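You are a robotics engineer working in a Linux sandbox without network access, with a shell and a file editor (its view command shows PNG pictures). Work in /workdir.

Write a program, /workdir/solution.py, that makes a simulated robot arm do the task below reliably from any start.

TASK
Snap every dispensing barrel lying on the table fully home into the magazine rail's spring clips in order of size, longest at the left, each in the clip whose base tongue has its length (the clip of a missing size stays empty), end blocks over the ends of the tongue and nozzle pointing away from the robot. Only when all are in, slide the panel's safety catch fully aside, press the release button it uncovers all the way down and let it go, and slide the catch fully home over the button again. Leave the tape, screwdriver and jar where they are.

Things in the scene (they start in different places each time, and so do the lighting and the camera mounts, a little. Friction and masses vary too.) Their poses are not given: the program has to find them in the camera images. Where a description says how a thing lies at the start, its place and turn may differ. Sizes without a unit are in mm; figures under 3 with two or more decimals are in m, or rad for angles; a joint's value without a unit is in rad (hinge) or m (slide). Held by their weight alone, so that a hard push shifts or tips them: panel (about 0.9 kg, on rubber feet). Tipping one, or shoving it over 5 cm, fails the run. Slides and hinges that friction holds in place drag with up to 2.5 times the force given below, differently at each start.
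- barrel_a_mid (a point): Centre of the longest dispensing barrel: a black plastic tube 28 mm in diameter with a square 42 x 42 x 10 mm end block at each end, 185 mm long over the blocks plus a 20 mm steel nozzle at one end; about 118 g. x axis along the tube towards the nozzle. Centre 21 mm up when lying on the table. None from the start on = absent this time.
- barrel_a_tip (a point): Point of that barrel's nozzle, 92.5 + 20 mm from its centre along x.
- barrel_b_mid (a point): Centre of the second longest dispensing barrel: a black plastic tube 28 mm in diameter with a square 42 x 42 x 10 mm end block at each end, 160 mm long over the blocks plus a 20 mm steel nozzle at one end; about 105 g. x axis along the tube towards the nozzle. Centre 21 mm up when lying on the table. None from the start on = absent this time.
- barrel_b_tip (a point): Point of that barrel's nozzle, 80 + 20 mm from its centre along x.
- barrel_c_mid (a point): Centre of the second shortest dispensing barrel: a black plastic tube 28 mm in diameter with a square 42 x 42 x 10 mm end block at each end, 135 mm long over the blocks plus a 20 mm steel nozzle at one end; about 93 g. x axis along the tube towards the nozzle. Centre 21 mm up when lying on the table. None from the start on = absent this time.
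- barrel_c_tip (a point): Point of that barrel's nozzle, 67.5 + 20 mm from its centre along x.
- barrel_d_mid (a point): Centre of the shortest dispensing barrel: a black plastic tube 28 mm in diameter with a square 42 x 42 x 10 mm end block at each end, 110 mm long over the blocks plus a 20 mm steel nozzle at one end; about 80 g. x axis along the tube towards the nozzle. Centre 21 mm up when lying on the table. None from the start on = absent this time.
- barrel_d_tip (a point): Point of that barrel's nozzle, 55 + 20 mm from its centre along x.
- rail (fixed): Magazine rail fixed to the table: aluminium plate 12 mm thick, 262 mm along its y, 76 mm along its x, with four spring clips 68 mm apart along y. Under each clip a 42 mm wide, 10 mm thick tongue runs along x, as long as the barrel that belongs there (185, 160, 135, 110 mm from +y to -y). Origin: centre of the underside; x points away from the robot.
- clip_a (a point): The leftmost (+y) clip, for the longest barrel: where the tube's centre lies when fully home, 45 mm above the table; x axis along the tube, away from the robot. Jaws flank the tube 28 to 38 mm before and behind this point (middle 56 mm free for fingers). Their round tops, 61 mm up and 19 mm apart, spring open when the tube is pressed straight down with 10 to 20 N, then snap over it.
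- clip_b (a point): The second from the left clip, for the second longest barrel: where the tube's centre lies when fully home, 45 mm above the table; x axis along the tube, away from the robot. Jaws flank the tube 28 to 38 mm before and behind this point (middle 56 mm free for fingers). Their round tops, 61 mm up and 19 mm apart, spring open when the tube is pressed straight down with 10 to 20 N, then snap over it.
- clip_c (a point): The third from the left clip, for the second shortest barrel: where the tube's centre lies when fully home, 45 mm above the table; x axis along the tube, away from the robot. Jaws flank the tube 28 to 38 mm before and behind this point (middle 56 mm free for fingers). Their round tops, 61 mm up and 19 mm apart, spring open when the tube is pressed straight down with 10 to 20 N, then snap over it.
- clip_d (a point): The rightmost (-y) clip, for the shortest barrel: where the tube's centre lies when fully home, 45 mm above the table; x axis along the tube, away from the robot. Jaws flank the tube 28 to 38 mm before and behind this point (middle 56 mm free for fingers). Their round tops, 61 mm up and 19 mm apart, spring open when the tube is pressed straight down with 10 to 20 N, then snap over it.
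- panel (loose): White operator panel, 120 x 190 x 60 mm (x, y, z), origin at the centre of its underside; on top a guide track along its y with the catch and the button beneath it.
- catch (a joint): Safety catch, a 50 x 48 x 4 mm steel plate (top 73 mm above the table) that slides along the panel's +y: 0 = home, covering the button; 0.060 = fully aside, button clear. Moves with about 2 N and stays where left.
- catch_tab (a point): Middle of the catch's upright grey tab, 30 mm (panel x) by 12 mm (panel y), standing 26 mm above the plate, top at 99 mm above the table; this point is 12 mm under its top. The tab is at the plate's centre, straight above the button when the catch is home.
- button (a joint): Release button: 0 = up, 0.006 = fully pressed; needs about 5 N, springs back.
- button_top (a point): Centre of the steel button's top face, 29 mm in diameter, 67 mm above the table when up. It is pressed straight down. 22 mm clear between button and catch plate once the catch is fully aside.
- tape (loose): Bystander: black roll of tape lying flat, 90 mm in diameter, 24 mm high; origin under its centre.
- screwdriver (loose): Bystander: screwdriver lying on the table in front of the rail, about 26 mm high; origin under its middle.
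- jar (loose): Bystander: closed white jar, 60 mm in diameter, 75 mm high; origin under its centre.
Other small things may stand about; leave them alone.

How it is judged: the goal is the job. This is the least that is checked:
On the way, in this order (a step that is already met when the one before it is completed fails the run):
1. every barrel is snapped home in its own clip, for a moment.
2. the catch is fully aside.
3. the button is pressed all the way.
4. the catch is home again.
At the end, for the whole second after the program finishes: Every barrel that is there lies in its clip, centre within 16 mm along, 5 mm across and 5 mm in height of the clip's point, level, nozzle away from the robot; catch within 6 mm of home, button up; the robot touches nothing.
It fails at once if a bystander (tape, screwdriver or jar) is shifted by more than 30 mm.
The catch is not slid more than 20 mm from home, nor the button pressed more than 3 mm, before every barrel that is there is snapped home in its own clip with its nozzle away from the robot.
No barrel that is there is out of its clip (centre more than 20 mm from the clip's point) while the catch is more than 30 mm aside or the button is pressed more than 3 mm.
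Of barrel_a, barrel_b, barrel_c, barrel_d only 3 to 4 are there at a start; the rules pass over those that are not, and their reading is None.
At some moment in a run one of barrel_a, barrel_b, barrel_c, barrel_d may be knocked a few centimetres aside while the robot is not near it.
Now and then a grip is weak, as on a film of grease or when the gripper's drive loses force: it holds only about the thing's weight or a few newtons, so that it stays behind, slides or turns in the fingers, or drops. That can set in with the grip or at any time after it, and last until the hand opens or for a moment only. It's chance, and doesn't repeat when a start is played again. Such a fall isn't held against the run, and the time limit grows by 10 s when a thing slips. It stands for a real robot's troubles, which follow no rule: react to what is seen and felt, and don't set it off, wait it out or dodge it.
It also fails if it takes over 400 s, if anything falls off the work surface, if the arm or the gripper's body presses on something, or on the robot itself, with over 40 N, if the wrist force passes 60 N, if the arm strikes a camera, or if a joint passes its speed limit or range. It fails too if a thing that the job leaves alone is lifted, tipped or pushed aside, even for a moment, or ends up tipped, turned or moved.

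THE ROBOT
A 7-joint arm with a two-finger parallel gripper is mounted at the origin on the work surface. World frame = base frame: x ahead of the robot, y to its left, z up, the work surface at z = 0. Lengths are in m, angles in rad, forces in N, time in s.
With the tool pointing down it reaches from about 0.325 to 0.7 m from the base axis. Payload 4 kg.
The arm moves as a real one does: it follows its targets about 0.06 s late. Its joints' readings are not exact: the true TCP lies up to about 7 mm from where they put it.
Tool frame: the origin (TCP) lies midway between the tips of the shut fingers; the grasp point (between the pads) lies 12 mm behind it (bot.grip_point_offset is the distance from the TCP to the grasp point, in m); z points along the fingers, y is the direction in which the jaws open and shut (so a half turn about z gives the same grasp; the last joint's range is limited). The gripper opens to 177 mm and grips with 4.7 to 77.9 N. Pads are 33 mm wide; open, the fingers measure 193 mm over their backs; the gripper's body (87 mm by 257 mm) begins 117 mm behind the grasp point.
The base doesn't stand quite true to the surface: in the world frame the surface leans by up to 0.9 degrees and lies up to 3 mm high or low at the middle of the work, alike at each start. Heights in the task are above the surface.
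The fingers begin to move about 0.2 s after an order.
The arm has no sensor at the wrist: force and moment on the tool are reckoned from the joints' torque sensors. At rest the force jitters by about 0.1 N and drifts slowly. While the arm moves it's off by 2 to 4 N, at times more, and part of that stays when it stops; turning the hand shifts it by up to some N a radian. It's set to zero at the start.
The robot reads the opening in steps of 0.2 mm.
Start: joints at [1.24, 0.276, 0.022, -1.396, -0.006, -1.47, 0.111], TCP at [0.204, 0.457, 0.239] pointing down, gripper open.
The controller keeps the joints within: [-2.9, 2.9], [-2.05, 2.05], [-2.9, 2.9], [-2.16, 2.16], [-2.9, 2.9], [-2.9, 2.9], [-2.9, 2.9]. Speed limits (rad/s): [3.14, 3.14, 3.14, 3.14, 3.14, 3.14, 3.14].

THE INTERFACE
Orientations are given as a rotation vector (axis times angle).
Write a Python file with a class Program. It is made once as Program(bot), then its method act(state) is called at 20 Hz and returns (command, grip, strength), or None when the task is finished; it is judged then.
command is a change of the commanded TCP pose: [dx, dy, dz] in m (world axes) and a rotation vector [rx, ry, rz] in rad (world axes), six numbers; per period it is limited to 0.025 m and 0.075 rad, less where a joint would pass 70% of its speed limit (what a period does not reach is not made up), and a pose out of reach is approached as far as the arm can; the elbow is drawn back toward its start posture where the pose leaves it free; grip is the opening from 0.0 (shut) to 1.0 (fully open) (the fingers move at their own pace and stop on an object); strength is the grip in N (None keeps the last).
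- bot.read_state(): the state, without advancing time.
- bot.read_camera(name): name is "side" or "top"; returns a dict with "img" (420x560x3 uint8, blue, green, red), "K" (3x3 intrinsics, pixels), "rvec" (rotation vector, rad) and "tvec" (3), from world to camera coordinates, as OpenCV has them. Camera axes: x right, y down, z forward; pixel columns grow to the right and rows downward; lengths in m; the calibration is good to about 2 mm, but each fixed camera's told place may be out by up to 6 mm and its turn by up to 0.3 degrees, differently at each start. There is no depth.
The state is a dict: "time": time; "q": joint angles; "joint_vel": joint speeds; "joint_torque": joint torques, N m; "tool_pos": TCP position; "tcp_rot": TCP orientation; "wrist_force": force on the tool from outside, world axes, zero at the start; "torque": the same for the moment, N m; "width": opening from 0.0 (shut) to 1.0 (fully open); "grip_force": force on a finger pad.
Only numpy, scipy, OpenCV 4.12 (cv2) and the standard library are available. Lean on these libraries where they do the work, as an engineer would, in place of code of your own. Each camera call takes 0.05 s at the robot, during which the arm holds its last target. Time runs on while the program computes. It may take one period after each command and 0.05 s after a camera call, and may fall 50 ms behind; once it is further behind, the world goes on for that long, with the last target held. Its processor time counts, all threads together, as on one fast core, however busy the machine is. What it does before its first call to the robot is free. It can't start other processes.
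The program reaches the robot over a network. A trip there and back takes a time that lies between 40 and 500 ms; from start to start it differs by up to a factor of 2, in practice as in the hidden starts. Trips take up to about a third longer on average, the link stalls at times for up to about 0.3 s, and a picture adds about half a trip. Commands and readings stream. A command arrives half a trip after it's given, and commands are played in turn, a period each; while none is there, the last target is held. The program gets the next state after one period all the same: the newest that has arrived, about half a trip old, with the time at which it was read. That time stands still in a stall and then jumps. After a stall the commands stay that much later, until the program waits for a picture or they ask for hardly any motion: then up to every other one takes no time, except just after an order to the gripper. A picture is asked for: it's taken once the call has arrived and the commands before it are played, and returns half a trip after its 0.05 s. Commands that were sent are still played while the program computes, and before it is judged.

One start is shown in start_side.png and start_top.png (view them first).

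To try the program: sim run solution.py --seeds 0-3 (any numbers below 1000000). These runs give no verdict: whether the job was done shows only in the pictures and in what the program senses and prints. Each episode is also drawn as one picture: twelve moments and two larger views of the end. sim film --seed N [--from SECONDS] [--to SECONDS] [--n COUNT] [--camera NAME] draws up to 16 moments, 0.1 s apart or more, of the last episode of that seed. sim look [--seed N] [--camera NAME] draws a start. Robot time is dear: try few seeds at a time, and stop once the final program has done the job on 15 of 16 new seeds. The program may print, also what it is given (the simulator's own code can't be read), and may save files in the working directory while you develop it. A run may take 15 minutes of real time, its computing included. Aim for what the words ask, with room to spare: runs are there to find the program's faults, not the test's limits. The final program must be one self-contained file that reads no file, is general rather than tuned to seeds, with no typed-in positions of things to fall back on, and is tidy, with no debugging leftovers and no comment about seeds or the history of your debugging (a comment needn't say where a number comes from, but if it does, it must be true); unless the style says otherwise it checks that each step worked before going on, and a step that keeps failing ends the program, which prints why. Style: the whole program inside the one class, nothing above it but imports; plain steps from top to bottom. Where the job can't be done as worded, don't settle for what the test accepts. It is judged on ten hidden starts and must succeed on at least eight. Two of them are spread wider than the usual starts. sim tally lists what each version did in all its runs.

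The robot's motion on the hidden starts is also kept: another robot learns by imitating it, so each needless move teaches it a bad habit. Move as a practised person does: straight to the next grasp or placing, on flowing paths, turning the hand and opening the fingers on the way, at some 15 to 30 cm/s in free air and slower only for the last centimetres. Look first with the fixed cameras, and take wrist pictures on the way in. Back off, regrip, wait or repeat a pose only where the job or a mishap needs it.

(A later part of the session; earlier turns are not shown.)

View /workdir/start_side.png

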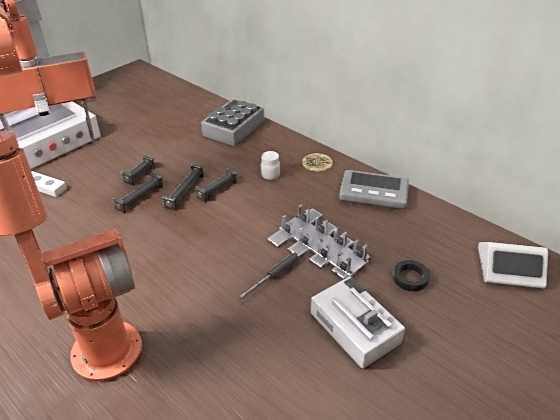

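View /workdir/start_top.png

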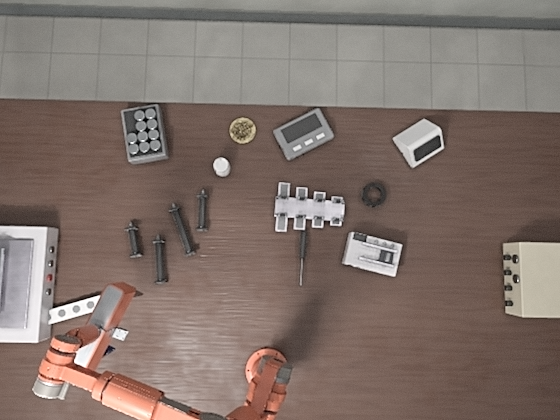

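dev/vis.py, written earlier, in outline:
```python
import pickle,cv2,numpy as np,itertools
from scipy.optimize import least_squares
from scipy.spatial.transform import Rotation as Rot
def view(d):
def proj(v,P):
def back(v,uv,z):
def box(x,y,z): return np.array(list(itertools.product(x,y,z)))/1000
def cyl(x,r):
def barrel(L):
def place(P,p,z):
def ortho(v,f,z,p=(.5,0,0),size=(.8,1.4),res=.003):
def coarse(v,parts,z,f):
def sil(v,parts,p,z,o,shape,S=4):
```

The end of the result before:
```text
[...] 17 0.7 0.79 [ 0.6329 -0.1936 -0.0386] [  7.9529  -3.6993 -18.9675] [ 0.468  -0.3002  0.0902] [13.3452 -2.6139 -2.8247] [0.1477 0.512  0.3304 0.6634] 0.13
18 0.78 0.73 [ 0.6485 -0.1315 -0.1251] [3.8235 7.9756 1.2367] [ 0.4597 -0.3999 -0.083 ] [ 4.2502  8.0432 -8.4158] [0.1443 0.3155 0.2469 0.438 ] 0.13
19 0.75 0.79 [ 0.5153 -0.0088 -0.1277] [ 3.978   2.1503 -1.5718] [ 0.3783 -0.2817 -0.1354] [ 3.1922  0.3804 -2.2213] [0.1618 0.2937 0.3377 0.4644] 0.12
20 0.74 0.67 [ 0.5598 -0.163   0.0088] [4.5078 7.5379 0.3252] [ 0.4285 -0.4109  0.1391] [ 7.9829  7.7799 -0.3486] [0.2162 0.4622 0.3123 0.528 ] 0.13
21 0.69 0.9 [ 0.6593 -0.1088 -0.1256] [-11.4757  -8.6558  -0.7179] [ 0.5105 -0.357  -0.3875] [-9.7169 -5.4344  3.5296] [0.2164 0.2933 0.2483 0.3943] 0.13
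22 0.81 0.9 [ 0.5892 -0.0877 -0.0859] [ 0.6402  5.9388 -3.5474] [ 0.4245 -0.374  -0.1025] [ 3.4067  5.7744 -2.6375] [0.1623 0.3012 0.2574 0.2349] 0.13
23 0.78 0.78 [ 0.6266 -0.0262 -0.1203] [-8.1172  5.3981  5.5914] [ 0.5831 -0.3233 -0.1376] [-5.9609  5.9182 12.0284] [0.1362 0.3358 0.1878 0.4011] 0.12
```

```bash
cd /workdir; cat > dev/c.py <<'E'
from vis import *
F=np.load('dev/fits.npy');acc={}
for i in range(24):
    d=pickle.load(open(f'data/s{i}.pkl','rb'));T=view(d['top']);S=view(d['side'])
    for k,(v,z,p) in dict(a=(T,.012,F[i,0]),b=(S,.012,F[i,1]),c=(T,.073,F[i,2]),d=(S,.073,F[i,3])).items():
        acc.setdefault(k,[]).append(ortho(v,v['img'],z,p,(.24,.32),.0005)[0])
    if i in(1,2,5):
      for k,v in dict(e=T,f=S).items(): acc.setdefault(k,[]).append(ortho(v,v['img'],.01,(0,0,0),(.24,.213),.0005)[0])
m={k:np.mean(acc[k],0).astype(np.uint8) for k in 'abcd'}
for k in m:
    for j in range(0,641,40): cv2.line(m[k],(j,0),(j,8),(0,255,255)); 
    for j in range(0,481,40): cv2.line(m[k],(0,j),(8,j),(0,255,255))
    cv2.drawMarker(m[k],(320,240),(0,0,255))
im=np.vstack([np.hstack([m['a'],m['b']]),np.hstack([m['c'],m['d']])]);cv2.imwrite('z1.png',im)
cv2.imwrite('z2.png',np.vstack([np.hstack(acc['e']),np.hstack(acc['f'])]))
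E
python3 dev/c.py
```

View /workdir/z1.png

View /workdir/z2.png

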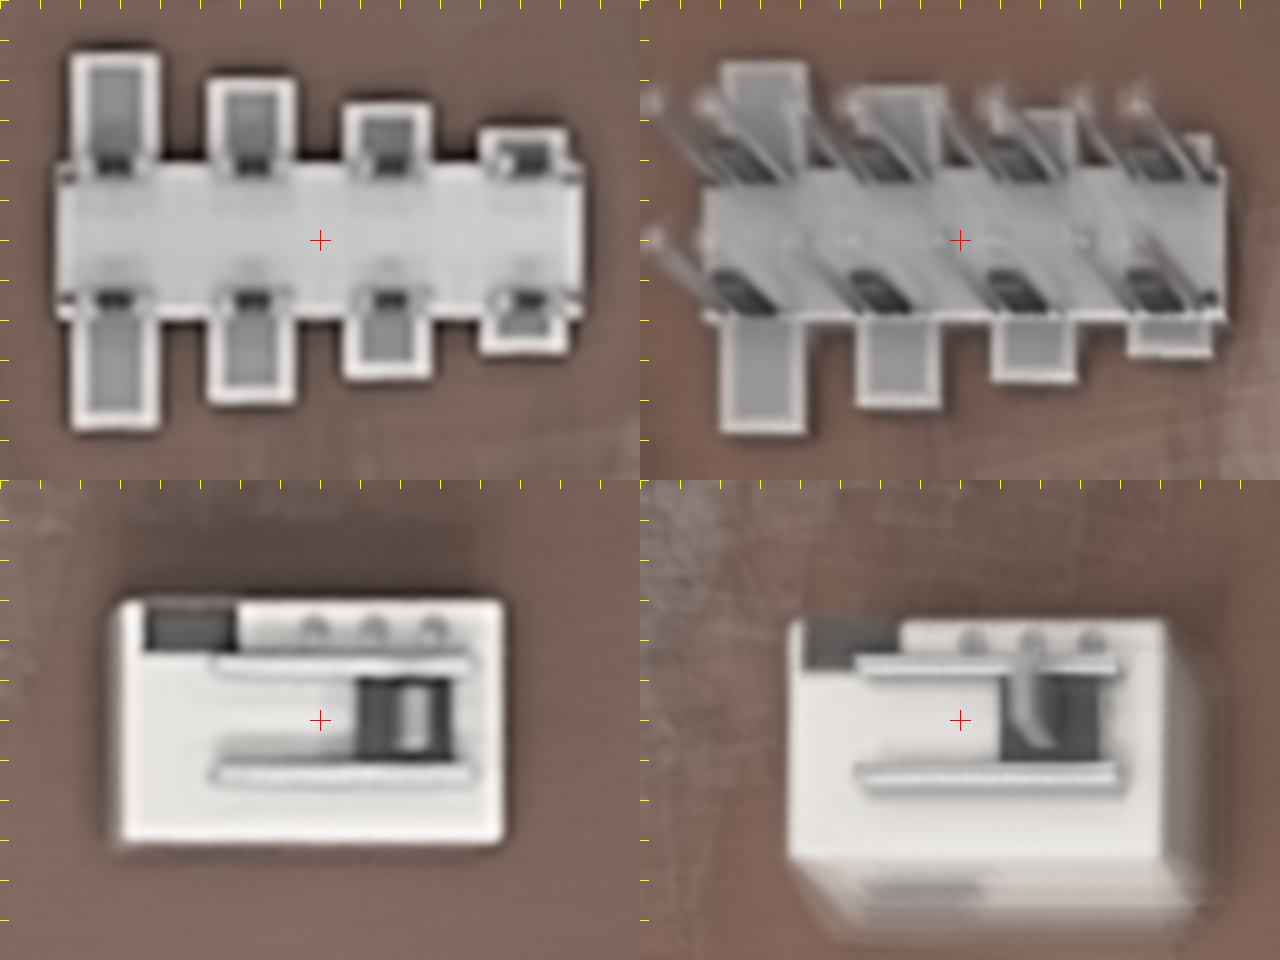

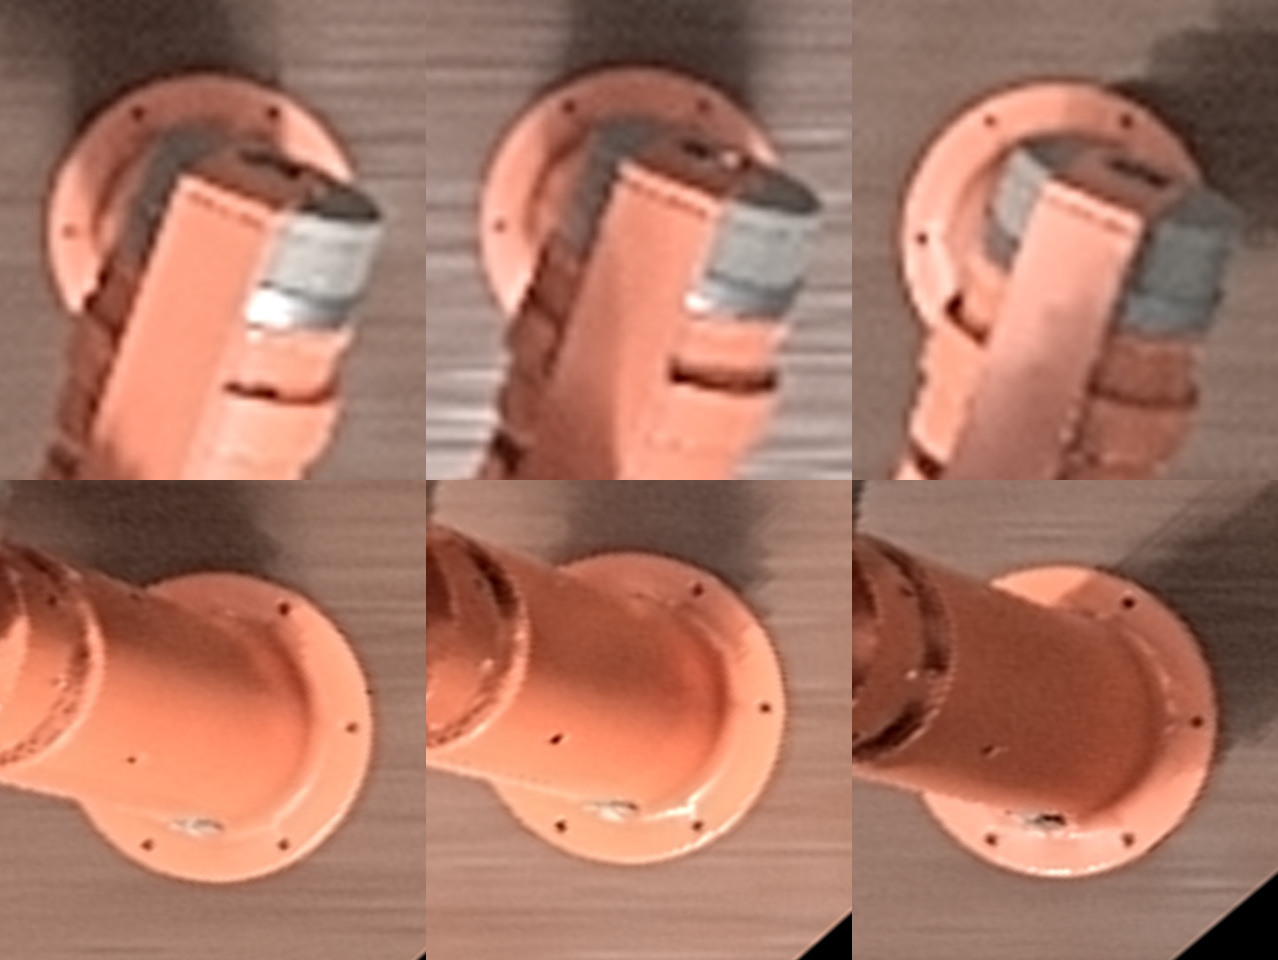

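```bash
cd /workdir; cat >> dev/vis.py <<'E'
from scipy.optimize import minimize
from scipy.ndimage import map_coordinates
def outline(rects,step=4):
    """rects: x0,x1,y0,y1,z mm -> pts, normals"""
    P=[];N=[]
    for x0,x1,y0,y1,z in rects:
        for y in np.arange(y0+step,y1-step+.1,step): P+=[(x0,y,z),(x1,y,z)];N+=[(-1,0,0),(1,0,0)]
        for x in np.arange(x0+step,x1-step+.1,step): P+=[(x,y0,z),(x,y1,z)];N+=[(0,-1,0),(0,1,0)]
    P=np.array(P,float);N=np.array(N,float);Q=P+3*N;k=np.ones(len(P),bool)
    for x0,x1,y0,y1,z in rects: k&=~((Q[:,0]>x0)&(Q[:,0]<x1)&(Q[:,1]>y0)&(Q[:,1]<y1))
    return P[k]/1000,N[k]
RO=outline([(-38,38,-131,131,12)]+[(-L/2,L/2,102-68*i-21,102-68*i+21,10) for i,L in enumerate(LEN)])
PO=outline([(-60,60,-95,95,60)])
def samp(v,f,P):
    uv=proj(v,P);return map_coordinates(f,uv.T[::-1],order=1,mode='nearest')
def efit(v,f,O,p,d=.003,z=0,turn=1,grid=6):
    P,N=O
    def sc(q):
        q=p+q*[.001,.001,.008*turn];e=samp(v,f,place(P-d*N,q,z))-samp(v,f,place(P+d*N,q,z))
        return -np.mean(np.tanh(e/100))
    g=[np.array([a,b,0.]) for a in range(-grid*3,grid*3+1,3) for b in range(-grid*3,grid*3+1,3)]
    q=min(g,key=sc)
    r=minimize(sc,q,method='Nelder-Mead',options=dict(initial_simplex=q+np.vstack([np.zeros(3),2*np.eye(3)]),xatol=.05,fatol=1))
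    return p+r.x*[.001,.001,.008*turn],-r.fun
E
cat > dev/d.py <<'E'
from vis import *
F=np.load('dev/fits.npy');out=[];acc={}
a=np.radians(np.arange(0,360,3));N=np.c_[np.cos(a),np.sin(a),0*a]
for i in range(24):
    d=pickle.load(open(f'data/s{i}.pkl','rb'));T=view(d['top']);S=view(d['side'])
    o=[]
    for n,v in enumerate((T,S)):
        f=cv2.GaussianBlur(v['Y'],(0,0),.6)
        k=(np.cos(a-.75)>-.05) if n==0 else (np.cos(a+1.9)>-.45)
        b=efit(v,cv2.GaussianBlur(v['img'][...,2].astype(np.float32),(0,0),.6),(N[k]*.078+[0,0,.006],N[k]),np.zeros(3),turn=0)
        r=efit(v,f,RO,F[i,0]);p=efit(v,f,PO,F[i,2]);o.append([b[0],r[0],p[0]])
        acc.setdefault(n,[]).append(ortho(v,v['img'],.006,b[0],(.24,.32),.0005)[0])
        acc.setdefault(n+2,[]).append(ortho(v,v['img'],.073,p[0],(.24,.32),.0005)[0])
        acc.setdefault(n+4,[]).append(ortho(v,v['img'],.011,r[0],(.24,.32),.0005)[0])
    o=np.array(o);out.append(o);c=o-o[:,:1]
    print(i,(o[:,0,:2]*1e3).round(1).ravel(),((c[1,1:]-c[0,1:])*1e3).round(1).ravel())
out=np.array(out);np.save('dev/efits.npy',out);c=out-out[:,:,:1];e=(c[:,1]-c[:,0])*1e3;print(e.mean(0),e.std(0),out[:,:,0].mean(0),out[:,:,0].std(0))
m={k:np.mean(acc[k],0).astype(np.uint8) for k in acc}
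for k in m:
    for j in range(0,641,40): cv2.line(m[k],(j,0),(j,8),(0,255,255)); 
    for j in range(0,481,40): cv2.line(m[k],(0,j),(8,j),(0,255,255))
    cv2.drawMarker(m[k],(320,240),(0,0,255))
cv2.imwrite('z1.png',np.vstack([np.hstack([m[j],m[j+1]]) for j in(0,2,4)]))
E
python3 dev/d.py
```

View /workdir/z1.png

```text
0 [-4.9 11.5  1.9 -1. ] [-5.9 -5.4 -2.3 -3.4 -5.1 -1.2]
1 [ 2.8  3.6 -3.   1.5] [-3.8 -1.1 -0.9 -2.  -0.1  3.5]
2 [6.1 1.1 6.4 8.1] [ 1.4  1.8 -5.2  4.5  1.7 12.7]
3 [-1.6 -5.   2.  -0.7] [-3.8 -1.1 -3.8 -0.8  1.8  5.8]
4 [-5.2  2.1 -3.7  2. ] [ -0.2   1.8   0.6 -16.8   7.1  29.1]
5 [-1.4  3.7 -0.   5.6] [ 1.1  2.5  3.5  4.   1.  16.9]
6 [-3.3 -6.2  4.1  5.6] [ 1.  -2.5 -6.   1.2 -1.4  1.3]
7 [-0.8 -4.1 -3.1  5.4] [-1.1 -1.8 -2.   2.2 -0.8  2.3]
8 [-1.  -1.5 -1.6 -6. ] [-1.9 -1.4 -3.3  0.1  1.   0.2]
9 [ 6.2  3.9 -4.9  6.9] [-3.1  2.   1.2 -0.1  2.  14. ]
10 [-1.9  2.7 -1.9 11.5] [ 0.8 -0.5 -3.6  0.8 -1.1 19.2]
11 [-9.6 -1.9  1.8  5.6] [  1.6  -1.2  -4.4 -19.9   5.4  10.9]
12 [ 1.3  6.9 -5.   8.2] [-2.2  3.3  8.3  3.2  1.2 15.6]
13 [ 3.4  2.7 -3.7  4.3] [-4.3 -3.1 -5.4 -0.8 -1.2  6.9]
14 [-4.8  3.1 -1.2  0.2] [-4.3 -0.9 -4.2 -1.5 -1.   4.7]
15 [-3.6  3.8 -1.5  3.9] [-7.  -5.3 -6.8 -3.3 -1.5 -3.4]
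16 [-4.7 -4.2  2.3  0.2] [ 0.7  3.2  5.   2.2  0.7 20.9]
17 [-9.2  6.  -1.9  1.4] [ 1.1 -0.4 -0.7  1.3 -0.2 11.1]
18 [ 0.9  4.3  0.6 12. ] [ 1.7 -1.1 -8.2  2.4 -2.7  6.4]
19 [4.  3.7 3.1 4.4] [ 2.5 -1.  -0.2  2.2 -1.7  4.6]
20 [-4.5 -7.5  1.2 -2.7] [-2.7  0.6 -6.2 -0.1  3.2  2.8]
21 [ 4.1  8.  -3.9 -1.6] [-6.4 -1.7 -4.9 -2.2  0.3 -2.8]
22 [-2.6 -0.6 -2.6  3.5] [-0.9 -0.1 -0.9  1.8  0.5 10.4]
23 [-1.3 -2.1 -8.  -1.7] [-4.2  2.2  3.3  1.1  3.6  6.4]
[[ 0.      0.      0.    ]
 [-1.6615 -0.4666 -1.9527]
 [-0.9996  0.5333  8.2526]] [[0.     0.     0.    ]
 [2.7865 2.2906 3.9839]
 [5.6423 2.5531 7.9191]] [[-0.0013  0.0014  0.    ]
 [-0.001   0.0032  0.    ]] [[0.0042 0.0046 0.    ]
 [0.0033 0.0044 0.    ]]
```

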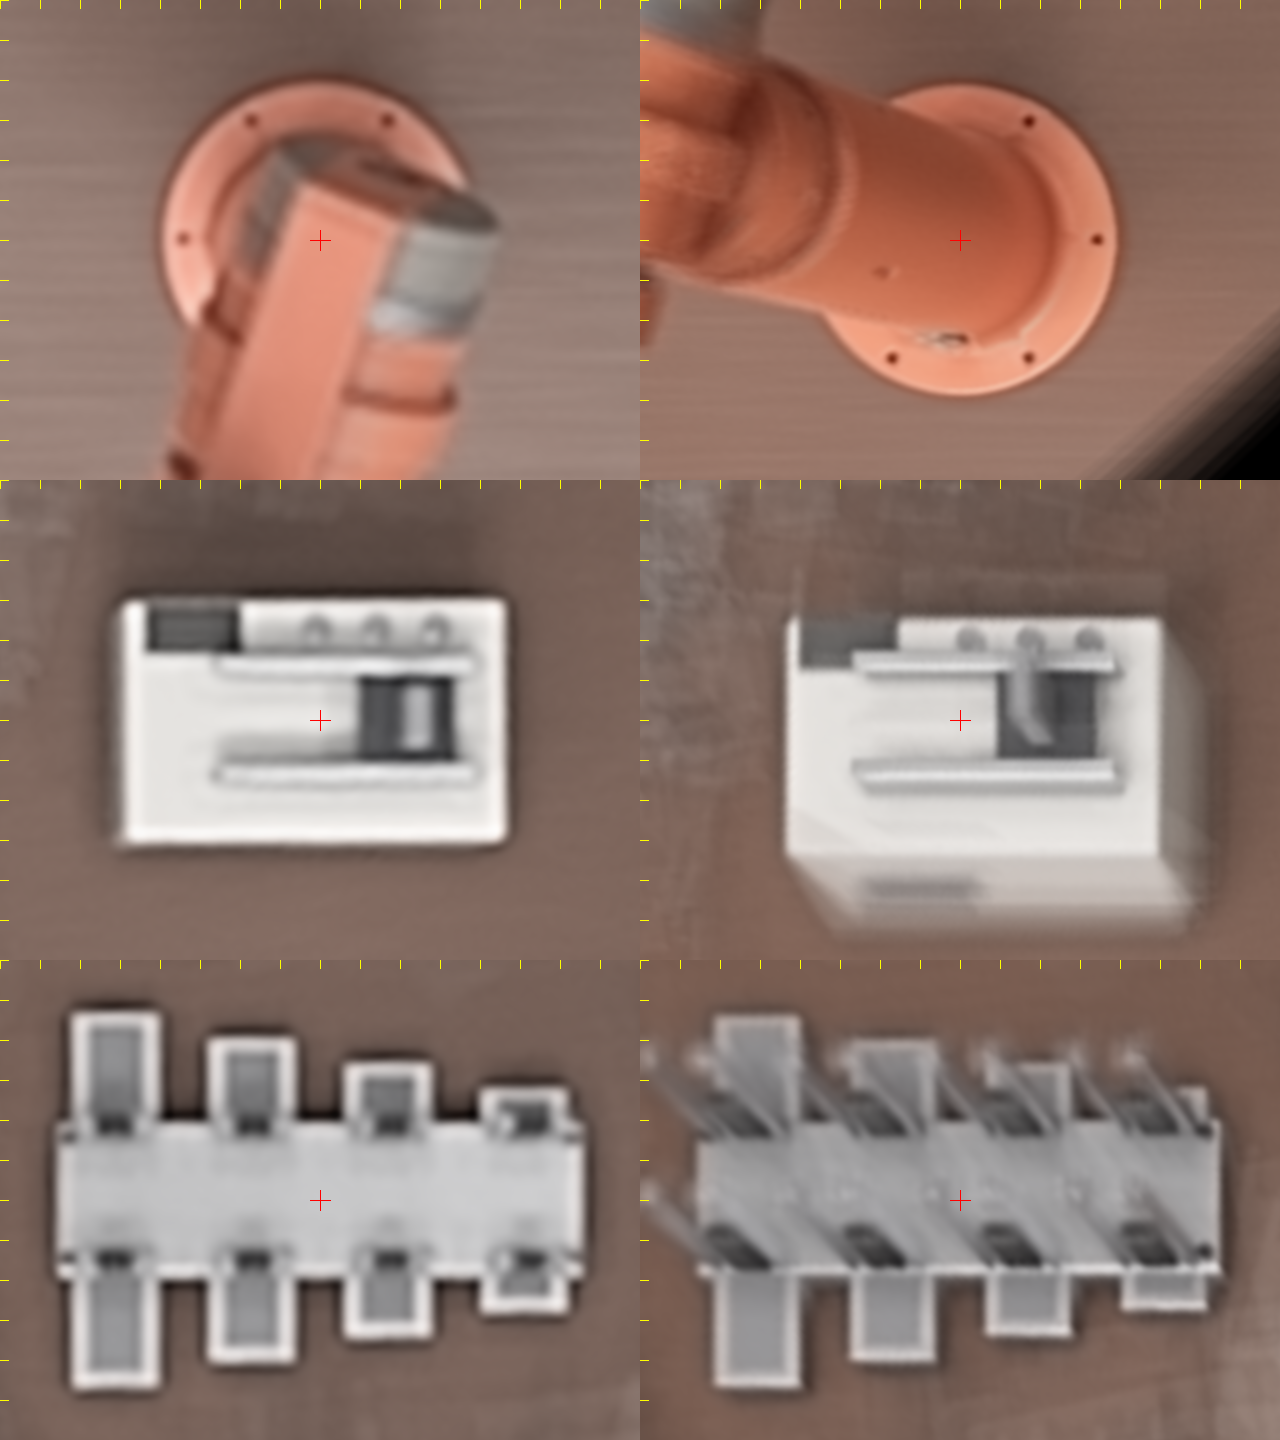

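```bash
cd /workdir; cat >> dev/vis.py <<'E'
def gfit(v,f,parts,p,z,it=5):
    p=np.array(p,float)
    uv=proj(v,place(np.vstack(parts),p,z));o=np.maximum(uv.min(0).astype(int)-12,0);e=uv.max(0).astype(int)+13
    F=f[o[1]:e[1],o[0]:e[0]]
    r=lambda p:cv2.GaussianBlur(sil(v,parts,p,z,o,F.shape),(0,0),1.2)
    for _ in range(it):
        m=r(p);band=m>.02
        J=np.array([(r(p+d)-m)[band]/d.sum() for d in np.diag([.001,.001,.015])]+[m[band],np.ones(band.sum())]).T
        k=np.linalg.lstsq(J,F[band],rcond=None)[0];p+=k[:3]/max(k[3],.5)
    m=r(p);band=m>.02
    return p,np.corrcoef(m[band],F[band])[0,1]
def cands(v,f,n=7):
    o,P=ortho(v,f,.021,res=.005);o=o-cv2.morphologyEx(o,cv2.MORPH_OPEN,cv2.getStructuringElement(2,(15,15)))
    A=np.radians(np.arange(-90,90,10));S=[]
    u=(23-np.arange(47))*5.;X,Y=np.meshgrid(u,u,indexing='ij')
    for a in A:
        al=X*np.cos(a)+Y*np.sin(a);ac=Y*np.cos(a)-X*np.sin(a)
        for L in LEN:
            k=(abs(al)<L/2+5)*((abs(ac)<12)*2.-(abs(ac)<26)*1.)
            k=np.where(k>0,1,k*.5)
            S.append(cv2.filter2D(o-.3,-1,k.astype(np.float32))/np.sqrt(L))
    S=np.array(S);M=S.max(0);I=S.argmax(0);out=[]
    for _ in range(n):
        _,m,_,l=cv2.minMaxLoc(M);j=I[l[1],l[0]];p=np.r_[P[l[1],l[0],:2],A[j//4]];out.append((m,j%4,p))
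        D=(P[...,:2]-p[:2]);al=D@[np.cos(p[2]),np.sin(p[2])];ac=D@[-np.sin(p[2]),np.cos(p[2])]
        M[(abs(al)<LEN[j%4]/2000+.03)&(abs(ac)<.025)]=0
    return out
E
cat > dev/e.py <<'E'
from vis import *
import time
F=np.load('dev/efits.npy')
for i in range(24):
    d=pickle.load(open(f'data/s{i}.pkl','rb'));T=view(d['top']);S=view(d['side'])
    t=time.time();c=cands(T,T['g']);print(i,round(time.time()-t,2))
    for m,j,p in c:
        if m<4: continue
        r=[[gfit(T,T['g'],barrel(L),p+[0,0,a],.021) for a in(0,np.pi)] for L in LEN]
        q=np.array([[x[1] for x in y] for y in r]);k,a=np.unravel_index(q.argmax(),q.shape);pp=r[k][a][0]
        off=(F[i,1,1]-F[i,0,1])*[1,1,0]
        s=[gfit(S,S['g'],barrel(L),pp+off,.021) for L in LEN]
        print('  %.1f'%m,j,k,a,pp.round(3),q.max(1).round(2),q[k].round(3),np.round([x[1] for x in s],2),((s[k][0]-pp-off)*1e3).round(0))
E
python3 dev/e.py
```

```text
0 1.73
  7.8 0 0 0 [0.407 0.272 0.054] [0.96 0.88 0.83 0.73] [0.958 0.92 ] [0.77 0.77 0.68 0.64] [ 5.  2. -2.]
  7.4 1 1 0 [0.384 0.349 0.   ] [0.87 0.95 0.83 0.72] [0.95  0.918] [0.59 0.78 0.74 0.62] [  4.   3. -14.]
  5.9 2 2 0 [ 0.571  0.396 -0.255] [0.73 0.86 0.95 0.83] [0.951 0.913] [0.52 0.63 0.81 0.7 ] [  3.   0. -10.]
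  5.8 2 2 0 [ 0.206  0.613 -0.398] [0.32 0.36 0.53 0.5 ] [0.528 0.523] [0.19 0.23 0.25 0.34] [ 16.  37. -64.]
  5.7 2 3 1 [0.547 0.007 3.342] [0.48 0.48 0.5  0.57] [0.515 0.571] [0.38 0.36 0.33 0.37] [ 18.   2. -25.]
  5.6 3 3 0 [0.547 0.204 0.238] [0.56 0.66 0.79 0.96] [0.963 0.913] [0.33 0.4  0.53 0.72] [  3.   4. -30.]
  5.5 0 0 1 [0.683 0.017 1.414] [ 0.1   0.06 -0.01  0.04] [0.073 0.102] [0.32 0.33 0.24 0.22] [-27. -25.  84.]
1 1.28
  6.8 0 0 0 [0.418 0.402 0.233] [0.95 0.86 0.74 0.71] [0.948 0.913] [0.88 0.82 0.66 0.58] [ 2.  3. 17.]
  6.5 1 1 0 [0.417 0.491 0.124] [0.85 0.95 0.84 0.81] [0.952 0.908] [0.74 0.91 0.75 0.63] [2. 3. 6.]
  5.9 2 2 0 [0.428 0.226 0.412] [0.72 0.86 0.96 0.83] [0.958 0.91 ] [0.46 0.69 0.88 0.78] [ 5.  5. 19.]
  5.7 3 3 0 [0.519 0.325 0.064] [0.61 0.7  0.84 0.95] [0.949 0.907] [0.43 0.49 0.62 0.84] [ 3.  4. 25.]
  4.7 0 3 1 [0.558 0.041 1.775] [ 0.12  0.02 -0.08  0.13] [-0.007  0.134] [0.18 0.2  0.24 0.33] [ 19.  -7. 209.]
  4.4 1 0 0 [ 0.648 -0.01   1.192] [ 0.12  0.05 -0.04 -0.05] [0.118 0.098] [0.36 0.34 0.29 0.22] [-25. -20.  46.]
  4.3 3 3 1 [ 0.45  -0.021  2.901] [0.43 0.46 0.81 0.86] [0.848 0.863] [0.43 0.34 0.4  0.52] [ 4. -0. 62.]
2 1.58
  7.2 0 0 0 [0.382 0.315 0.392] [0.96 0.89 0.77 0.71] [0.962 0.921] [0.9  0.78 0.61 0.56] [ 1.  5. -4.]
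  6.5 1 1 0 [0.572 0.112 0.187] [0.86 0.97 0.85 0.78] [0.967 0.933] [0.65 0.85 0.77 0.63] [ 3.  6. -2.]
  6.2 2 2 0 [0.443 0.247 0.149] [0.74 0.87 0.96 0.82] [0.957 0.905] [0.58 0.75 0.9  0.71] [  2.   6. -10.]
  5.5 3 3 0 [0.409 0.436 0.098] [0.62 0.73 0.85 0.95] [0.947 0.884] [0.46 0.54 0.71 0.9 ] [  2.   6. -18.]
  4.9 0 0 0 [ 0.227  0.658 -1.294] [0.29 0.27 0.26 0.24] [0.29  0.249] [0.27 0.42 0.46 0.57] [   2.   22. -134.]
  4.5 3 3 0 [ 0.554  0.039 -0.017] [0.7  0.76 0.81 0.83] [0.826 0.819] [0.46 0.5  0.5  0.47] [ -1.  -7. -50.]
  4.4 0 0 1 [ 0.501 -0.109  1.802] [ 0.04 -0.   -0.05 -0.07] [-0.002  0.04 ] [0.28 0.34 0.33 0.07] [ 13.  -8. -80.]
3 1.26
  7.0 0 0 0 [ 0.473  0.277 -0.295] [0.97 0.87 0.78 0.73] [0.965 0.934] [0.92 0.77 0.71 0.65] [ 1. -1. -7.]
  6.4 1 1 0 [0.399 0.168 0.163] [0.87 0.94 0.85 0.73] [0.943 0.91 ] [0.72 0.88 0.76 0.58] [ 4.  3. -6.]
  6.1 2 2 0 [0.51  0.448 0.288] [0.71 0.85 0.95 0.79] [0.953 0.919] [0.6  0.77 0.9  0.77] [ 1. -2.  6.]
  5.3 3 3 0 [0.5   0.09  0.091] [0.63 0.73 0.86 0.96] [0.961 0.915] [0.38 0.5  0.64 0.81] [ 8.  3. -3.]
  5.2 2 3 1 [ 0.537 -0.116  3.074] [0.42 0.35 0.39 0.48] [0.427 0.478] [0.37 0.38 0.38 0.37] [16. -3. 23.]
  4.9 2 3 0 [ 0.207  0.701 -1.241] [0.11 0.47 0.55 0.59] [0.59  0.562] [0.14 0.08 0.26 0.31] [  14.  -28. -367.]
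  4.4 3 3 0 [ 0.602 -0.159 -1.467] [-0.03 -0.04  0.21  0.23] [0.228 0.225] [0.31 0.24 0.2  0.22] [13. -1. 13.]
4 1.56
  6.5 0 0 0 [0.574 0.338 0.227] [0.97 0.84 0.75 0.7 ] [0.969 0.942] [0.91 0.82 0.69 0.61] [-1.  3.  5.]
  6.2 1 1 0 [0.493 0.162 0.197] [0.88 0.96 0.82 0.73] [0.962 0.927] [0.73 0.89 0.78 0.63] [2. 4. 7.]
  5.9 2 2 0 [0.468 0.251 0.062] [0.72 0.85 0.96 0.82] [0.961 0.926] [0.56 0.7  0.89 0.73] [  0.   4. -33.]
  4.4 0 0 1 [ 0.587 -0.132  1.714] [ 0.1   0.01 -0.08 -0.09] [0.038 0.097] [0.24 0.28 0.26 0.13] [ 13. -12.  -4.]
  4.2 0 0 1 [ 0.418 -0.018  3.145] [0.79 0.75 0.74 0.7 ] [0.784 0.79 ] [0.64 0.64 0.59 0.53] [-1. -2. 13.]
5 1.26
  7.7 0 0 0 [0.506 0.376 0.219] [0.96 0.88 0.81 0.72] [0.957 0.922] [0.86 0.8  0.69 0.61] [ 2.  6. 26.]
  7.1 2 1 0 [ 0.489  0.252 -0.076] [0.85 0.97 0.87 0.76] [0.966 0.931] [0.71 0.88 0.77 0.68] [ 2.  4. -8.]
  6.8 2 2 0 [ 0.436  0.122 -0.179] [0.72 0.86 0.98 0.85] [0.976 0.933] [0.56 0.71 0.89 0.71] [  2.   4. -28.]
  6.1 3 3 0 [ 0.609  0.158 -0.231] [0.58 0.67 0.83 0.98] [0.981 0.93 ] [0.42 0.5  0.67 0.89] [3. 4. 2.]
  5.4 0 1 0 [ 0.225  0.649 -1.297] [0.25 0.27 0.21 0.21] [0.265 0.224] [0.25 0.33 0.53 0.61] [  3.  13. -80.]
  5.2 0 0 1 [ 0.52  -0.053  1.781] [ 0.08  0.02 -0.04  0.  ] [0.036 0.08 ] [0.31 0.35 0.32 0.13] [ 12. -10. -77.]
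  4.9 0 0 0 [ 0.602 -0.058  1.227] [ 0.09  0.02 -0.03  0.01] [0.088 0.03 ] [0.38 0.35 0.36 0.34] [-22. -17. 128.]
6 1.51
  6.1 0 0 0 [0.408 0.402 0.454] [0.96 0.85 0.78 0.73] [0.96  0.931] [0.86 0.79 0.63 0.58] [6. 6. 1.]
  5.9 2 2 0 [0.392 0.474 0.501] [0.72 0.85 0.96 0.8 ] [0.959 0.92 ] [0.5  0.66 0.82 0.81] [ 5.  4. 16.]
  4.7 0 0 0 [ 0.21   0.666 -1.314] [0.38 0.34 0.35 0.24] [0.382 0.356] [0.49 0.56 0.6  0.64] [  10.   29. -217.]
  4.6 2 3 1 [0.194 0.598 2.699] [0.33 0.38 0.61 0.66] [0.637 0.659] [0.16 0.2  0.25 0.34] [17. 34. 12.]
  4.5 3 3 0 [ 0.584  0.174 -0.177] [0.59 0.67 0.82 0.96] [0.956 0.909] [0.47 0.52 0.68 0.86] [  4.   3. -37.]
  4.4 3 3 1 [ 0.654 -0.009  1.374] [0.13 0.02 0.08 0.25] [0.192 0.247] [0.07 0.19 0.29 0.3 ] [-34. -21. -26.]
  4.4 0 0 1 [ 0.553 -0.048  1.803] [ 0.08 -0.   -0.08 -0.1 ] [0.023 0.076] [0.27 0.33 0.32 0.21] [ 11. -13.  -8.]
7 1.27
  6.6 1 1 0 [ 0.507  0.2   -0.145] [0.86 0.98 0.87 0.83] [0.978 0.937] [0.72 0.91 0.78 0.64] [  4.   4. -10.]
  6.5 0 0 0 [ 0.457  0.092 -0.104] [0.98 0.86 0.8  0.73] [0.977 0.939] [0.92 0.79 0.66 0.64] [ 4.  4. -3.]
  6.0 2 2 0 [0.442 0.403 0.731] [0.66 0.8  0.97 0.8 ] [0.967 0.938] [0.61 0.77 0.89 0.84] [ 4.  6. 17.]
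  5.3 3 3 0 [0.397 0.492 0.429] [0.56 0.66 0.79 0.96] [0.956 0.907] [0.42 0.53 0.71 0.88] [ 3.  5. 10.]
  4.6 0 0 1 [0.647 0.022 1.795] [ 0.04  0.01 -0.06 -0.01] [0.035 0.043] [0.38 0.39 0.4  0.14] [  14.  -10. -126.]
  4.3 1 0 0 [0.725 0.019 1.206] [0.13 0.05 0.   0.03] [0.126 0.078] [0.36 0.43 0.36 0.29] [-22. -17. 114.]
  4.2 0 0 0 [ 0.217  0.665 -1.246] [0.41 0.36 0.36 0.25] [0.409 0.382] [0.37 0.42 0.46 0.64] [   2.   22. -334.]
8 1.49
  8.1 0 0 0 [0.454 0.478 0.007] [0.96 0.88 0.83 0.71] [0.961 0.916] [0.92 0.79 0.75 0.66] [ -2.  -1. -16.]
  6.8 1 1 0 [0.456 0.173 0.456] [0.86 0.98 0.87 0.81] [0.982 0.938] [0.73 0.91 0.82 0.63] [3. 2. 4.]
  6.1 2 2 0 [0.37  0.218 0.264] [0.73 0.87 0.97 0.82] [0.969 0.92 ] [0.52 0.67 0.87 0.77] [ 2.  3. -2.]
  5.9 3 3 0 [0.411 0.321 0.151] [0.59 0.69 0.84 0.96] [0.963 0.889] [0.45 0.51 0.68 0.88] [2. 2. 2.]
  5.2 0 0 1 [ 0.55  -0.006  1.395] [0.1  0.04 0.01 0.04] [0.068 0.095] [0.35 0.31 0.3  0.31] [-22. -20.  68.]
  4.9 0 0 1 [ 0.332 -0.14   2.95 ] [0.8  0.77 0.75 0.7 ] [0.783 0.804] [0.65 0.63 0.61 0.56] [-2. -1.  6.]
  4.9 0 0 1 [ 0.467 -0.013  1.963] [ 0.06 -0.01 -0.07 -0.1 ] [0.031 0.056] [0.29 0.34 0.32 0.06] [ 15.  -7. -54.]
9 1.29
  7.2 0 0 0 [0.39  0.365 0.015] [0.94 0.88 0.79 0.73] [0.94  0.899] [0.88 0.72 0.65 0.6 ] [ 2.  5. -6.]
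  6.6 1 1 0 [0.434 0.172 0.068] [0.88 0.97 0.84 0.73] [0.968 0.925] [0.75 0.88 0.72 0.57] [ 4.  4. 13.]
  6.1 2 2 0 [0.583 0.105 0.374] [0.75 0.88 0.97 0.8 ] [0.968 0.933] [0.59 0.75 0.88 0.77] [ 4.  5. 20.]
  5.6 3 3 0 [ 0.604  0.262 -0.068] [0.6  0.69 0.84 0.95] [0.952 0.881] [0.5  0.55 0.73 0.9 ] [  2.   5. -28.]
  4.8 0 2 1 [ 0.515 -0.079  3.058] [0.36 0.36 0.38 0.35] [0.357 0.375] [0.32 0.35 0.37 0.42] [  9.  -6. -39.]
  4.3 0 0 1 [ 0.677 -0.154  1.408] [ 0.11  0.02 -0.01 -0.01] [0.068 0.112] [0.29 0.23 0.13 0.18] [-20.  -9.  -2.]
  4.2 0 1 0 [ 0.234  0.654 -1.247] [0.35 0.37 0.31 0.21] [0.374 0.338] [0.25 0.42 0.51 0.59] [  -5.   23. -103.]
10 1.46
  6.3 0 0 0 [ 0.407  0.459 -0.046] [0.94 0.87 0.77 0.72] [0.944 0.902] [0.9  0.8  0.72 0.63] [ -1.   7. -16.]
  5.4 1 1 0 [0.457 0.337 0.337] [0.87 0.96 0.84 0.74] [0.963 0.928] [0.73 0.88 0.77 0.61] [ 2.  7. 11.]
  5.2 2 2 0 [0.531 0.081 0.311] [0.74 0.88 0.97 0.83] [0.968 0.917] [0.49 0.72 0.89 0.79] [  4.   5. -17.]
  4.7 0 0 1 [ 0.545 -0.166  1.775] [ 0.08 -0.01 -0.06 -0.08] [0.024 0.075] [0.24 0.27 0.24 0.11] [ 13. -11.   1.]
  4.1 2 3 0 [ 0.211  0.702 -1.224] [0.13 0.37 0.51 0.53] [0.532 0.498] [0.45 0.5  0.49 0.57] [  -0.  -19. -125.]
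  4.1 3 3 0 [0.408 0.201 0.63 ] [0.61 0.71 0.85 0.95] [0.95  0.892] [0.4  0.47 0.63 0.81] [ 7. 10.  0.]
  4.1 1 0 0 [ 0.63  -0.172  1.182] [ 0.1   0.   -0.06 -0.05] [0.1   0.064] [0.31 0.28 0.28 0.34] [-27. -18.  29.]
11 1.25
  6.8 0 0 0 [0.494 0.222 0.293] [0.96 0.88 0.79 0.75] [0.964 0.931] [0.88 0.78 0.63 0.57] [3. 6. 4.]
  6.1 1 1 0 [0.433 0.295 0.435] [0.87 0.96 0.85 0.72] [0.958 0.921] [0.76 0.88 0.78 0.58] [3. 8. 5.]
  5.7 3 3 0 [ 0.497  0.437 -0.053] [0.65 0.74 0.86 0.93] [0.933 0.884] [0.53 0.59 0.75 0.89] [  3.   8. -66.]
  5.6 2 2 0 [0.417 0.13  0.274] [0.75 0.87 0.96 0.84] [0.962 0.913] [0.52 0.69 0.86 0.73] [  3.   7. -14.]
  4.5 0 0 1 [ 0.577 -0.001  1.723] [ 0.08  0.01 -0.06 -0.01] [0.029 0.077] [0.29 0.33 0.3  0.16] [ 14. -10. -31.]
  4.5 0 0 0 [ 0.21   0.666 -1.27 ] [0.34 0.33 0.33 0.26] [0.339 0.334] [0.41 0.5  0.52 0.61] [   1.   26. -228.]
  4.2 1 0 0 [ 0.658 -0.011  1.185] [ 0.12  0.03 -0.06 -0.01] [0.125 0.038] [0.33 0.34 0.27 0.31] [-24. -18.  80.]
12 1.38
  6.7 1 1 0 [0.406 0.405 0.2  ] [0.86 0.95 0.87 0.82] [0.946 0.902] [0.7  0.83 0.75 0.7 ] [-0.  2. 23.]
  6.6 0 3 1 [ 0.476 -0.007  3.146] [0.53 0.57 0.68 0.77] [0.631 0.767] [0.41 0.42 0.5  0.49] [ 22.  -3. -39.]
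  6.6 0 0 0 [0.439 0.265 0.429] [0.95 0.9  0.82 0.73] [0.945 0.919] [0.79 0.81 0.74 0.62] [ 4.  4. 36.]
  5.9 3 3 0 [0.429 0.504 0.737] [0.57 0.64 0.76 0.92] [0.921 0.889] [0.48 0.26 0.51 0.7 ] [ 3.  7. 64.]
  5.3 0 0 0 [ 0.221  0.668 -1.308] [0.31 0.28 0.28 0.26] [0.306 0.297] [0.35 0.43 0.5  0.61] [   3.   19. -171.]
  5.0 0 3 1 [0.571 0.092 1.661] [ 0.12 -0.   -0.09  0.19] [-0.117  0.19 ] [0.16 0.26 0.34 0.38] [ 23. -13. 208.]
  4.6 1 0 0 [0.659 0.038 1.218] [ 0.1   0.05 -0.02  0.02] [0.104 0.063] [0.35 0.34 0.3  0.24] [-17. -19.  80.]
13 1.26
  6.0 0 0 0 [0.552 0.139 0.061] [0.94 0.85 0.79 0.72] [0.942 0.907] [0.86 0.78 0.68 0.61] [ 4.  3. -5.]
  5.9 1 1 0 [0.558 0.055 0.043] [0.89 0.96 0.88 0.81] [0.956 0.916] [0.68 0.85 0.77 0.65] [ 3.  3. -0.]
  4.8 0 0 1 [ 0.569 -0.135  1.785] [ 0.08  0.01 -0.02 -0.04] [0.042 0.081] [0.35 0.39 0.36 0.13] [  14.  -10. -116.]
  4.8 3 3 0 [0.459 0.224 0.068] [0.65 0.74 0.87 0.93] [0.928 0.867] [0.47 0.52 0.69 0.85] [  5.   5. -20.]
  4.8 2 2 0 [0.507 0.409 0.046] [0.74 0.87 0.92 0.78] [0.919 0.882] [0.56 0.68 0.81 0.76] [  4.   1. -34.]
  4.5 0 0 1 [ 0.409 -0.11   2.599] [0.83 0.77 0.73 0.67] [0.821 0.829] [0.3  0.21 0.2  0.16] [ -10.   -3. -146.]
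  4.4 0 0 0 [ 0.649 -0.139  1.201] [ 0.1   0.03  0.01 -0.01] [0.104 0.075] [0.33 0.36 0.34 0.3 ] [-24. -15.  91.]
14 1.52
  6.6 1 1 0 [0.392 0.427 0.046] [0.88 0.93 0.79 0.67] [0.929 0.891] [0.68 0.8  0.66 0.59] [  3.  -0. -44.]
  6.5 0 0 0 [ 0.499  0.15  -0.086] [0.96 0.87 0.8  0.73] [0.959 0.925] [0.82 0.73 0.62 0.57] [ 4.  3. -2.]
  6.3 2 2 0 [ 0.577  0.22  -0.16 ] [0.75 0.87 0.96 0.83] [0.957 0.924] [0.53 0.64 0.79 0.64] [  3.   1. -26.]
  5.3 3 3 0 [0.523 0.329 0.266] [0.61 0.72 0.84 0.95] [0.947 0.897] [0.42 0.47 0.65 0.84] [  4.   3. -31.]
  4.9 0 0 1 [ 0.702 -0.087  1.403] [0.11 0.07 0.05 0.07] [0.07  0.109] [0.35 0.34 0.31 0.26] [-27. -22.  60.]
  4.5 1 0 1 [ 0.628 -0.097  1.964] [ 0.07  0.03 -0.04  0.02] [0.046 0.071] [0.37 0.38 0.34 0.12] [ 14.  -4. -85.]
  4.4 2 3 0 [ 0.429 -0.079 -0.131] [0.78 0.77 0.79 0.81] [0.812 0.811] [0.26 0.27 0.25 0.28] [   5.   -7. -321.]
15 1.27
  5.8 0 0 0 [0.492 0.355 0.078] [0.97 0.86 0.76 0.74] [0.969 0.934] [0.85 0.8  0.68 0.61] [5. 1. 5.]
  5.6 1 1 0 [0.395 0.503 0.808] [0.81 0.95 0.82 0.71] [0.948 0.921] [0.7  0.82 0.83 0.74] [8. 4. 8.]
  4.9 2 2 0 [0.411 0.123 0.113] [0.75 0.88 0.95 0.84] [0.953 0.9  ] [0.51 0.65 0.83 0.73] [  4.   4. -33.]
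  4.9 0 0 0 [ 0.219  0.664 -1.245] [0.28 0.25 0.19 0.21] [0.284 0.25 ] [0.34 0.47 0.49 0.61] [   7.   24. -210.]
  4.6 3 3 0 [0.58  0.249 0.289] [0.59 0.69 0.83 0.96] [0.96  0.909] [0.38 0.46 0.63 0.79] [ 6.  3. 50.]
  4.2 0 0 1 [ 0.419 -0.049  2.988] [0.8  0.76 0.78 0.7 ] [0.799 0.802] [0.65 0.62 0.59 0.55] [-1. -1.  7.]
  4.2 0 2 0 [0.199 0.659 1.513] [0.31 0.3  0.33 0.26] [0.328 0.324] [0.38 0.43 0.49 0.59] [22. 29. 81.]
16 1.48
  7.1 0 0 0 [0.461 0.442 0.081] [0.95 0.86 0.76 0.71] [0.947 0.913] [0.85 0.77 0.72 0.62] [-1.  3.  8.]
  6.9 1 1 0 [0.51  0.11  0.053] [0.88 0.97 0.86 0.75] [0.973 0.934] [0.67 0.84 0.76 0.65] [ 2.  2. 14.]
  6.7 2 2 0 [0.574 0.229 0.011] [0.72 0.86 0.96 0.81] [0.964 0.926] [0.53 0.67 0.82 0.76] [ 1.  3. -2.]
  5.9 3 3 0 [0.491 0.339 0.061] [0.61 0.71 0.84 0.95] [0.951 0.903] [0.46 0.52 0.66 0.82] [  1.   5. -14.]
  5.8 2 3 1 [ 0.482 -0.08   3.145] [0.45 0.45 0.48 0.56] [0.495 0.56 ] [0.43 0.42 0.41 0.41] [18. -4. 10.]
  5.0 0 1 0 [ 0.22   0.655 -1.258] [0.3  0.3  0.22 0.16] [0.3   0.271] [0.4  0.62 0.63 0.61] [ -11.   30. -148.]
  4.4 1 1 0 [0.193 0.671 1.458] [0.17 0.32 0.29 0.26] [0.317 0.29 ] [0.54 0.59 0.62 0.61] [ 14.  21. 217.]
17 1.34
  5.7 0 0 0 [ 0.516  0.357 -0.075] [0.95 0.86 0.81 0.74] [0.949 0.911] [0.89 0.8  0.74 0.63] [ -1.   2. -10.]
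  5.4 1 1 0 [ 0.45   0.054 -0.352] [0.89 0.97 0.87 0.75] [0.968 0.931] [0.75 0.9  0.75 0.64] [  2.   3. -16.]
  4.9 0 0 1 [ 0.593 -0.17   1.79 ] [ 0.1   0.05 -0.03 -0.02] [0.052 0.1  ] [0.34 0.38 0.37 0.25] [ 14. -10. -71.]
  4.6 3 3 0 [0.499 0.207 0.   ] [0.62 0.71 0.85 0.95] [0.954 0.903] [0.44 0.5  0.65 0.83] [ 2.  3. -9.]
  4.5 2 2 0 [0.402 0.436 0.263] [0.73 0.86 0.95 0.81] [0.949 0.902] [0.47 0.6  0.76 0.79] [3. 2. 4.]
  4.4 0 0 0 [ 0.675 -0.171  1.244] [ 0.12  0.04 -0.   -0.04] [0.121 0.063] [0.35 0.32 0.25 0.25] [-30. -19.  50.]
  4.4 2 3 0 [ 0.202  0.704 -1.245] [0.25 0.55 0.64 0.68] [0.678 0.644] [0.44 0.5  0.53 0.53] [   2.  -24. -204.]
18 1.45
  7.3 1 1 0 [ 0.553  0.249 -0.026] [0.88 0.96 0.88 0.82] [0.956 0.912] [0.75 0.9  0.75 0.66] [  3.   6. -36.]
  7.0 0 0 0 [0.422 0.463 0.591] [0.94 0.87 0.74 0.7 ] [0.943 0.922] [0.81 0.83 0.73 0.6 ] [ 5. 11. 21.]
  6.3 2 2 0 [0.507 0.046 0.119] [0.73 0.86 0.98 0.85] [0.977 0.936] [0.51 0.66 0.85 0.74] [  5.   4. -11.]
  5.9 3 3 0 [ 0.463  0.176 -0.008] [0.61 0.7  0.85 0.96] [0.963 0.913] [0.41 0.49 0.65 0.87] [4. 6. 4.]
  5.2 2 3 1 [ 0.501 -0.111  3.117] [0.44 0.51 0.78 0.79] [0.767 0.792] [0.33 0.37 0.47 0.53] [19. -1. 86.]
  4.7 0 0 1 [ 0.611 -0.107  1.744] [ 0.08  0.04 -0.02  0.01] [0.049 0.077] [0.35 0.39 0.37 0.18] [  16.  -10. -108.]
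  4.3 1 3 1 [ 0.679 -0.1    4.58 ] [0.13 0.09 0.09 0.23] [0.114 0.234] [0.33 0.41 0.38 0.34] [-13.   1. -36.]
19 1.28
  5.0 2 2 0 [0.586 0.189 0.134] [0.73 0.86 0.96 0.82] [0.961 0.901] [0.52 0.64 0.79 0.75] [ 5.  3. 35.]
  5.0 0 0 0 [0.407 0.244 0.282] [0.95 0.85 0.83 0.71] [0.95  0.906] [0.84 0.81 0.69 0.61] [5. 5. 5.]
  4.8 3 3 0 [ 0.479  0.441 -0.048] [0.63 0.72 0.85 0.93] [0.926 0.866] [0.48 0.55 0.69 0.89] [  0.   4. -26.]
  4.7 0 3 1 [0.469 0.059 1.763] [ 0.08 -0.01 -0.06  0.17] [-0.036  0.166] [0.19 0.22 0.27 0.3 ] [ 20. -11. 296.]
  4.1 3 3 0 [0.583 0.049 1.246] [0.16 0.21 0.16 0.28] [0.278 0.162] [0.25 0.3  0.34 0.31] [-35. -23. -54.]
20 1.4
  6.1 0 0 0 [ 0.444  0.126 -0.241] [0.96 0.87 0.81 0.73] [0.964 0.924] [0.9  0.8  0.7  0.64] [  1.   1. -15.]
  6.0 2 2 0 [ 0.461  0.457 -0.206] [0.73 0.87 0.95 0.82] [0.946 0.894] [0.63 0.76 0.91 0.77] [ -1.  -2. -55.]
  5.9 1 1 0 [0.616 0.048 0.268] [0.88 0.97 0.83 0.72] [0.973 0.934] [0.72 0.89 0.82 0.63] [3. 2. 6.]
  5.3 3 3 0 [ 0.444  0.322 -0.121] [0.62 0.72 0.86 0.96] [0.957 0.903] [0.49 0.55 0.71 0.89] [ -1.  -1. -40.]
  5.1 0 1 0 [ 0.217  0.639 -1.34 ] [0.31 0.32 0.27 0.23] [0.319 0.294] [0.29 0.46 0.49 0.61] [   3.   39. -201.]
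  4.6 2 3 1 [0.201 0.584 2.709] [0.32 0.4  0.63 0.65] [0.641 0.654] [0.18 0.21 0.23 0.33] [ 24.  43. 146.]
  4.4 3 3 0 [ 0.204  0.693 -1.252] [0.23 0.21 0.48 0.49] [0.487 0.46 ] [0.37 0.44 0.42 0.48] [   8.  -29. -281.]
21 1.28
  5.5 0 0 0 [0.529 0.409 0.419] [0.96 0.8  0.72 0.7 ] [0.958 0.93 ] [0.83 0.82 0.7  0.58] [ 6.  0. 13.]
  5.3 1 1 0 [ 0.378  0.231 -0.046] [0.88 0.94 0.82 0.71] [0.937 0.884] [0.72 0.89 0.75 0.63] [ 5.  2. -6.]
  5.1 2 2 0 [ 0.585  0.144 -0.287] [0.74 0.86 0.96 0.83] [0.962 0.915] [0.59 0.7  0.91 0.73] [  4.   2. -29.]
  4.7 3 3 0 [ 0.428  0.093 -0.192] [0.62 0.72 0.86 0.95] [0.946 0.882] [0.47 0.53 0.67 0.91] [  6.   4. -28.]
  4.6 0 0 1 [ 0.615 -0.077  1.73 ] [ 0.12  0.03 -0.08  0.03] [0.077 0.118] [0.3  0.34 0.35 0.29] [ 18. -14.  -4.]
  4.4 3 3 0 [ 0.217  0.703 -1.234] [0.31 0.47 0.56 0.61] [0.609 0.572] [0.14 0.42 0.46 0.49] [  11.  -20. -237.]
22 1.83
  7.2 0 0 0 [0.405 0.339 0.05 ] [0.97 0.87 0.76 0.72] [0.967 0.934] [0.84 0.81 0.73 0.63] [  3.   3. -16.]
  6.8 1 1 0 [ 0.603  0.093 -0.04 ] [0.87 0.97 0.87 0.79] [0.97  0.927] [0.58 0.83 0.76 0.62] [  2.   2. -19.]
  6.0 2 2 0 [ 0.383  0.224 -0.089] [0.74 0.87 0.97 0.81] [0.968 0.91 ] [0.58 0.71 0.89 0.75] [  3.   4. -26.]
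  5.3 3 3 0 [0.575 0.19  0.295] [0.58 0.68 0.82 0.97] [0.974 0.928] [0.41 0.51 0.7  0.87] [ 3.  3. 14.]
  5.0 1 0 1 [ 0.387 -0.016  2.947] [0.83 0.8  0.79 0.77] [0.822 0.832] [0.6  0.64 0.61 0.56] [ 0. -3. 17.]
  4.6 0 1 0 [ 0.222  0.657 -1.272] [0.29 0.29 0.28 0.26] [0.292 0.282] [0.37 0.5  0.59 0.71] [  -1.   21. -168.]
  4.6 2 3 1 [0.211 0.603 2.686] [0.3  0.38 0.6  0.63] [0.62  0.634] [0.18 0.21 0.28 0.35] [  14.   38. -414.]
23 1.33
  7.5 0 0 0 [0.428 0.141 0.034] [0.96 0.85 0.76 0.71] [0.957 0.919] [0.88 0.8  0.65 0.61] [4. 3. 7.]
  7.0 1 1 0 [0.473 0.284 0.001] [0.87 0.96 0.85 0.74] [0.962 0.926] [0.69 0.86 0.8  0.63] [4. 2. 6.]
  6.3 2 2 0 [0.538 0.209 0.048] [0.72 0.85 0.96 0.82] [0.962 0.923] [0.5  0.63 0.84 0.77] [ 4.  4. 31.]
  5.7 3 3 0 [0.425 0.426 0.487] [0.61 0.69 0.83 0.93] [0.931 0.907] [0.43 0.49 0.63 0.77] [ 3.  5. 34.]
  4.5 0 0 1 [ 0.586 -0.002  1.768] [ 0.06  0.   -0.03 -0.05] [0.008 0.065] [0.3  0.33 0.34 0.07] [ 14. -10. -66.]
  4.2 2 3 0 [ 0.213  0.692 -1.24 ] [0.28 0.49 0.57 0.61] [0.606 0.577] [0.35 0.42 0.43 0.54] [   7.  -26. -282.]
  4.2 0 0 0 [ 0.668 -0.011  1.166] [ 0.08  0.01 -0.05 -0.05] [0.079 0.029] [0.33 0.33 0.3  0.31] [-28. -17. 112.]
```

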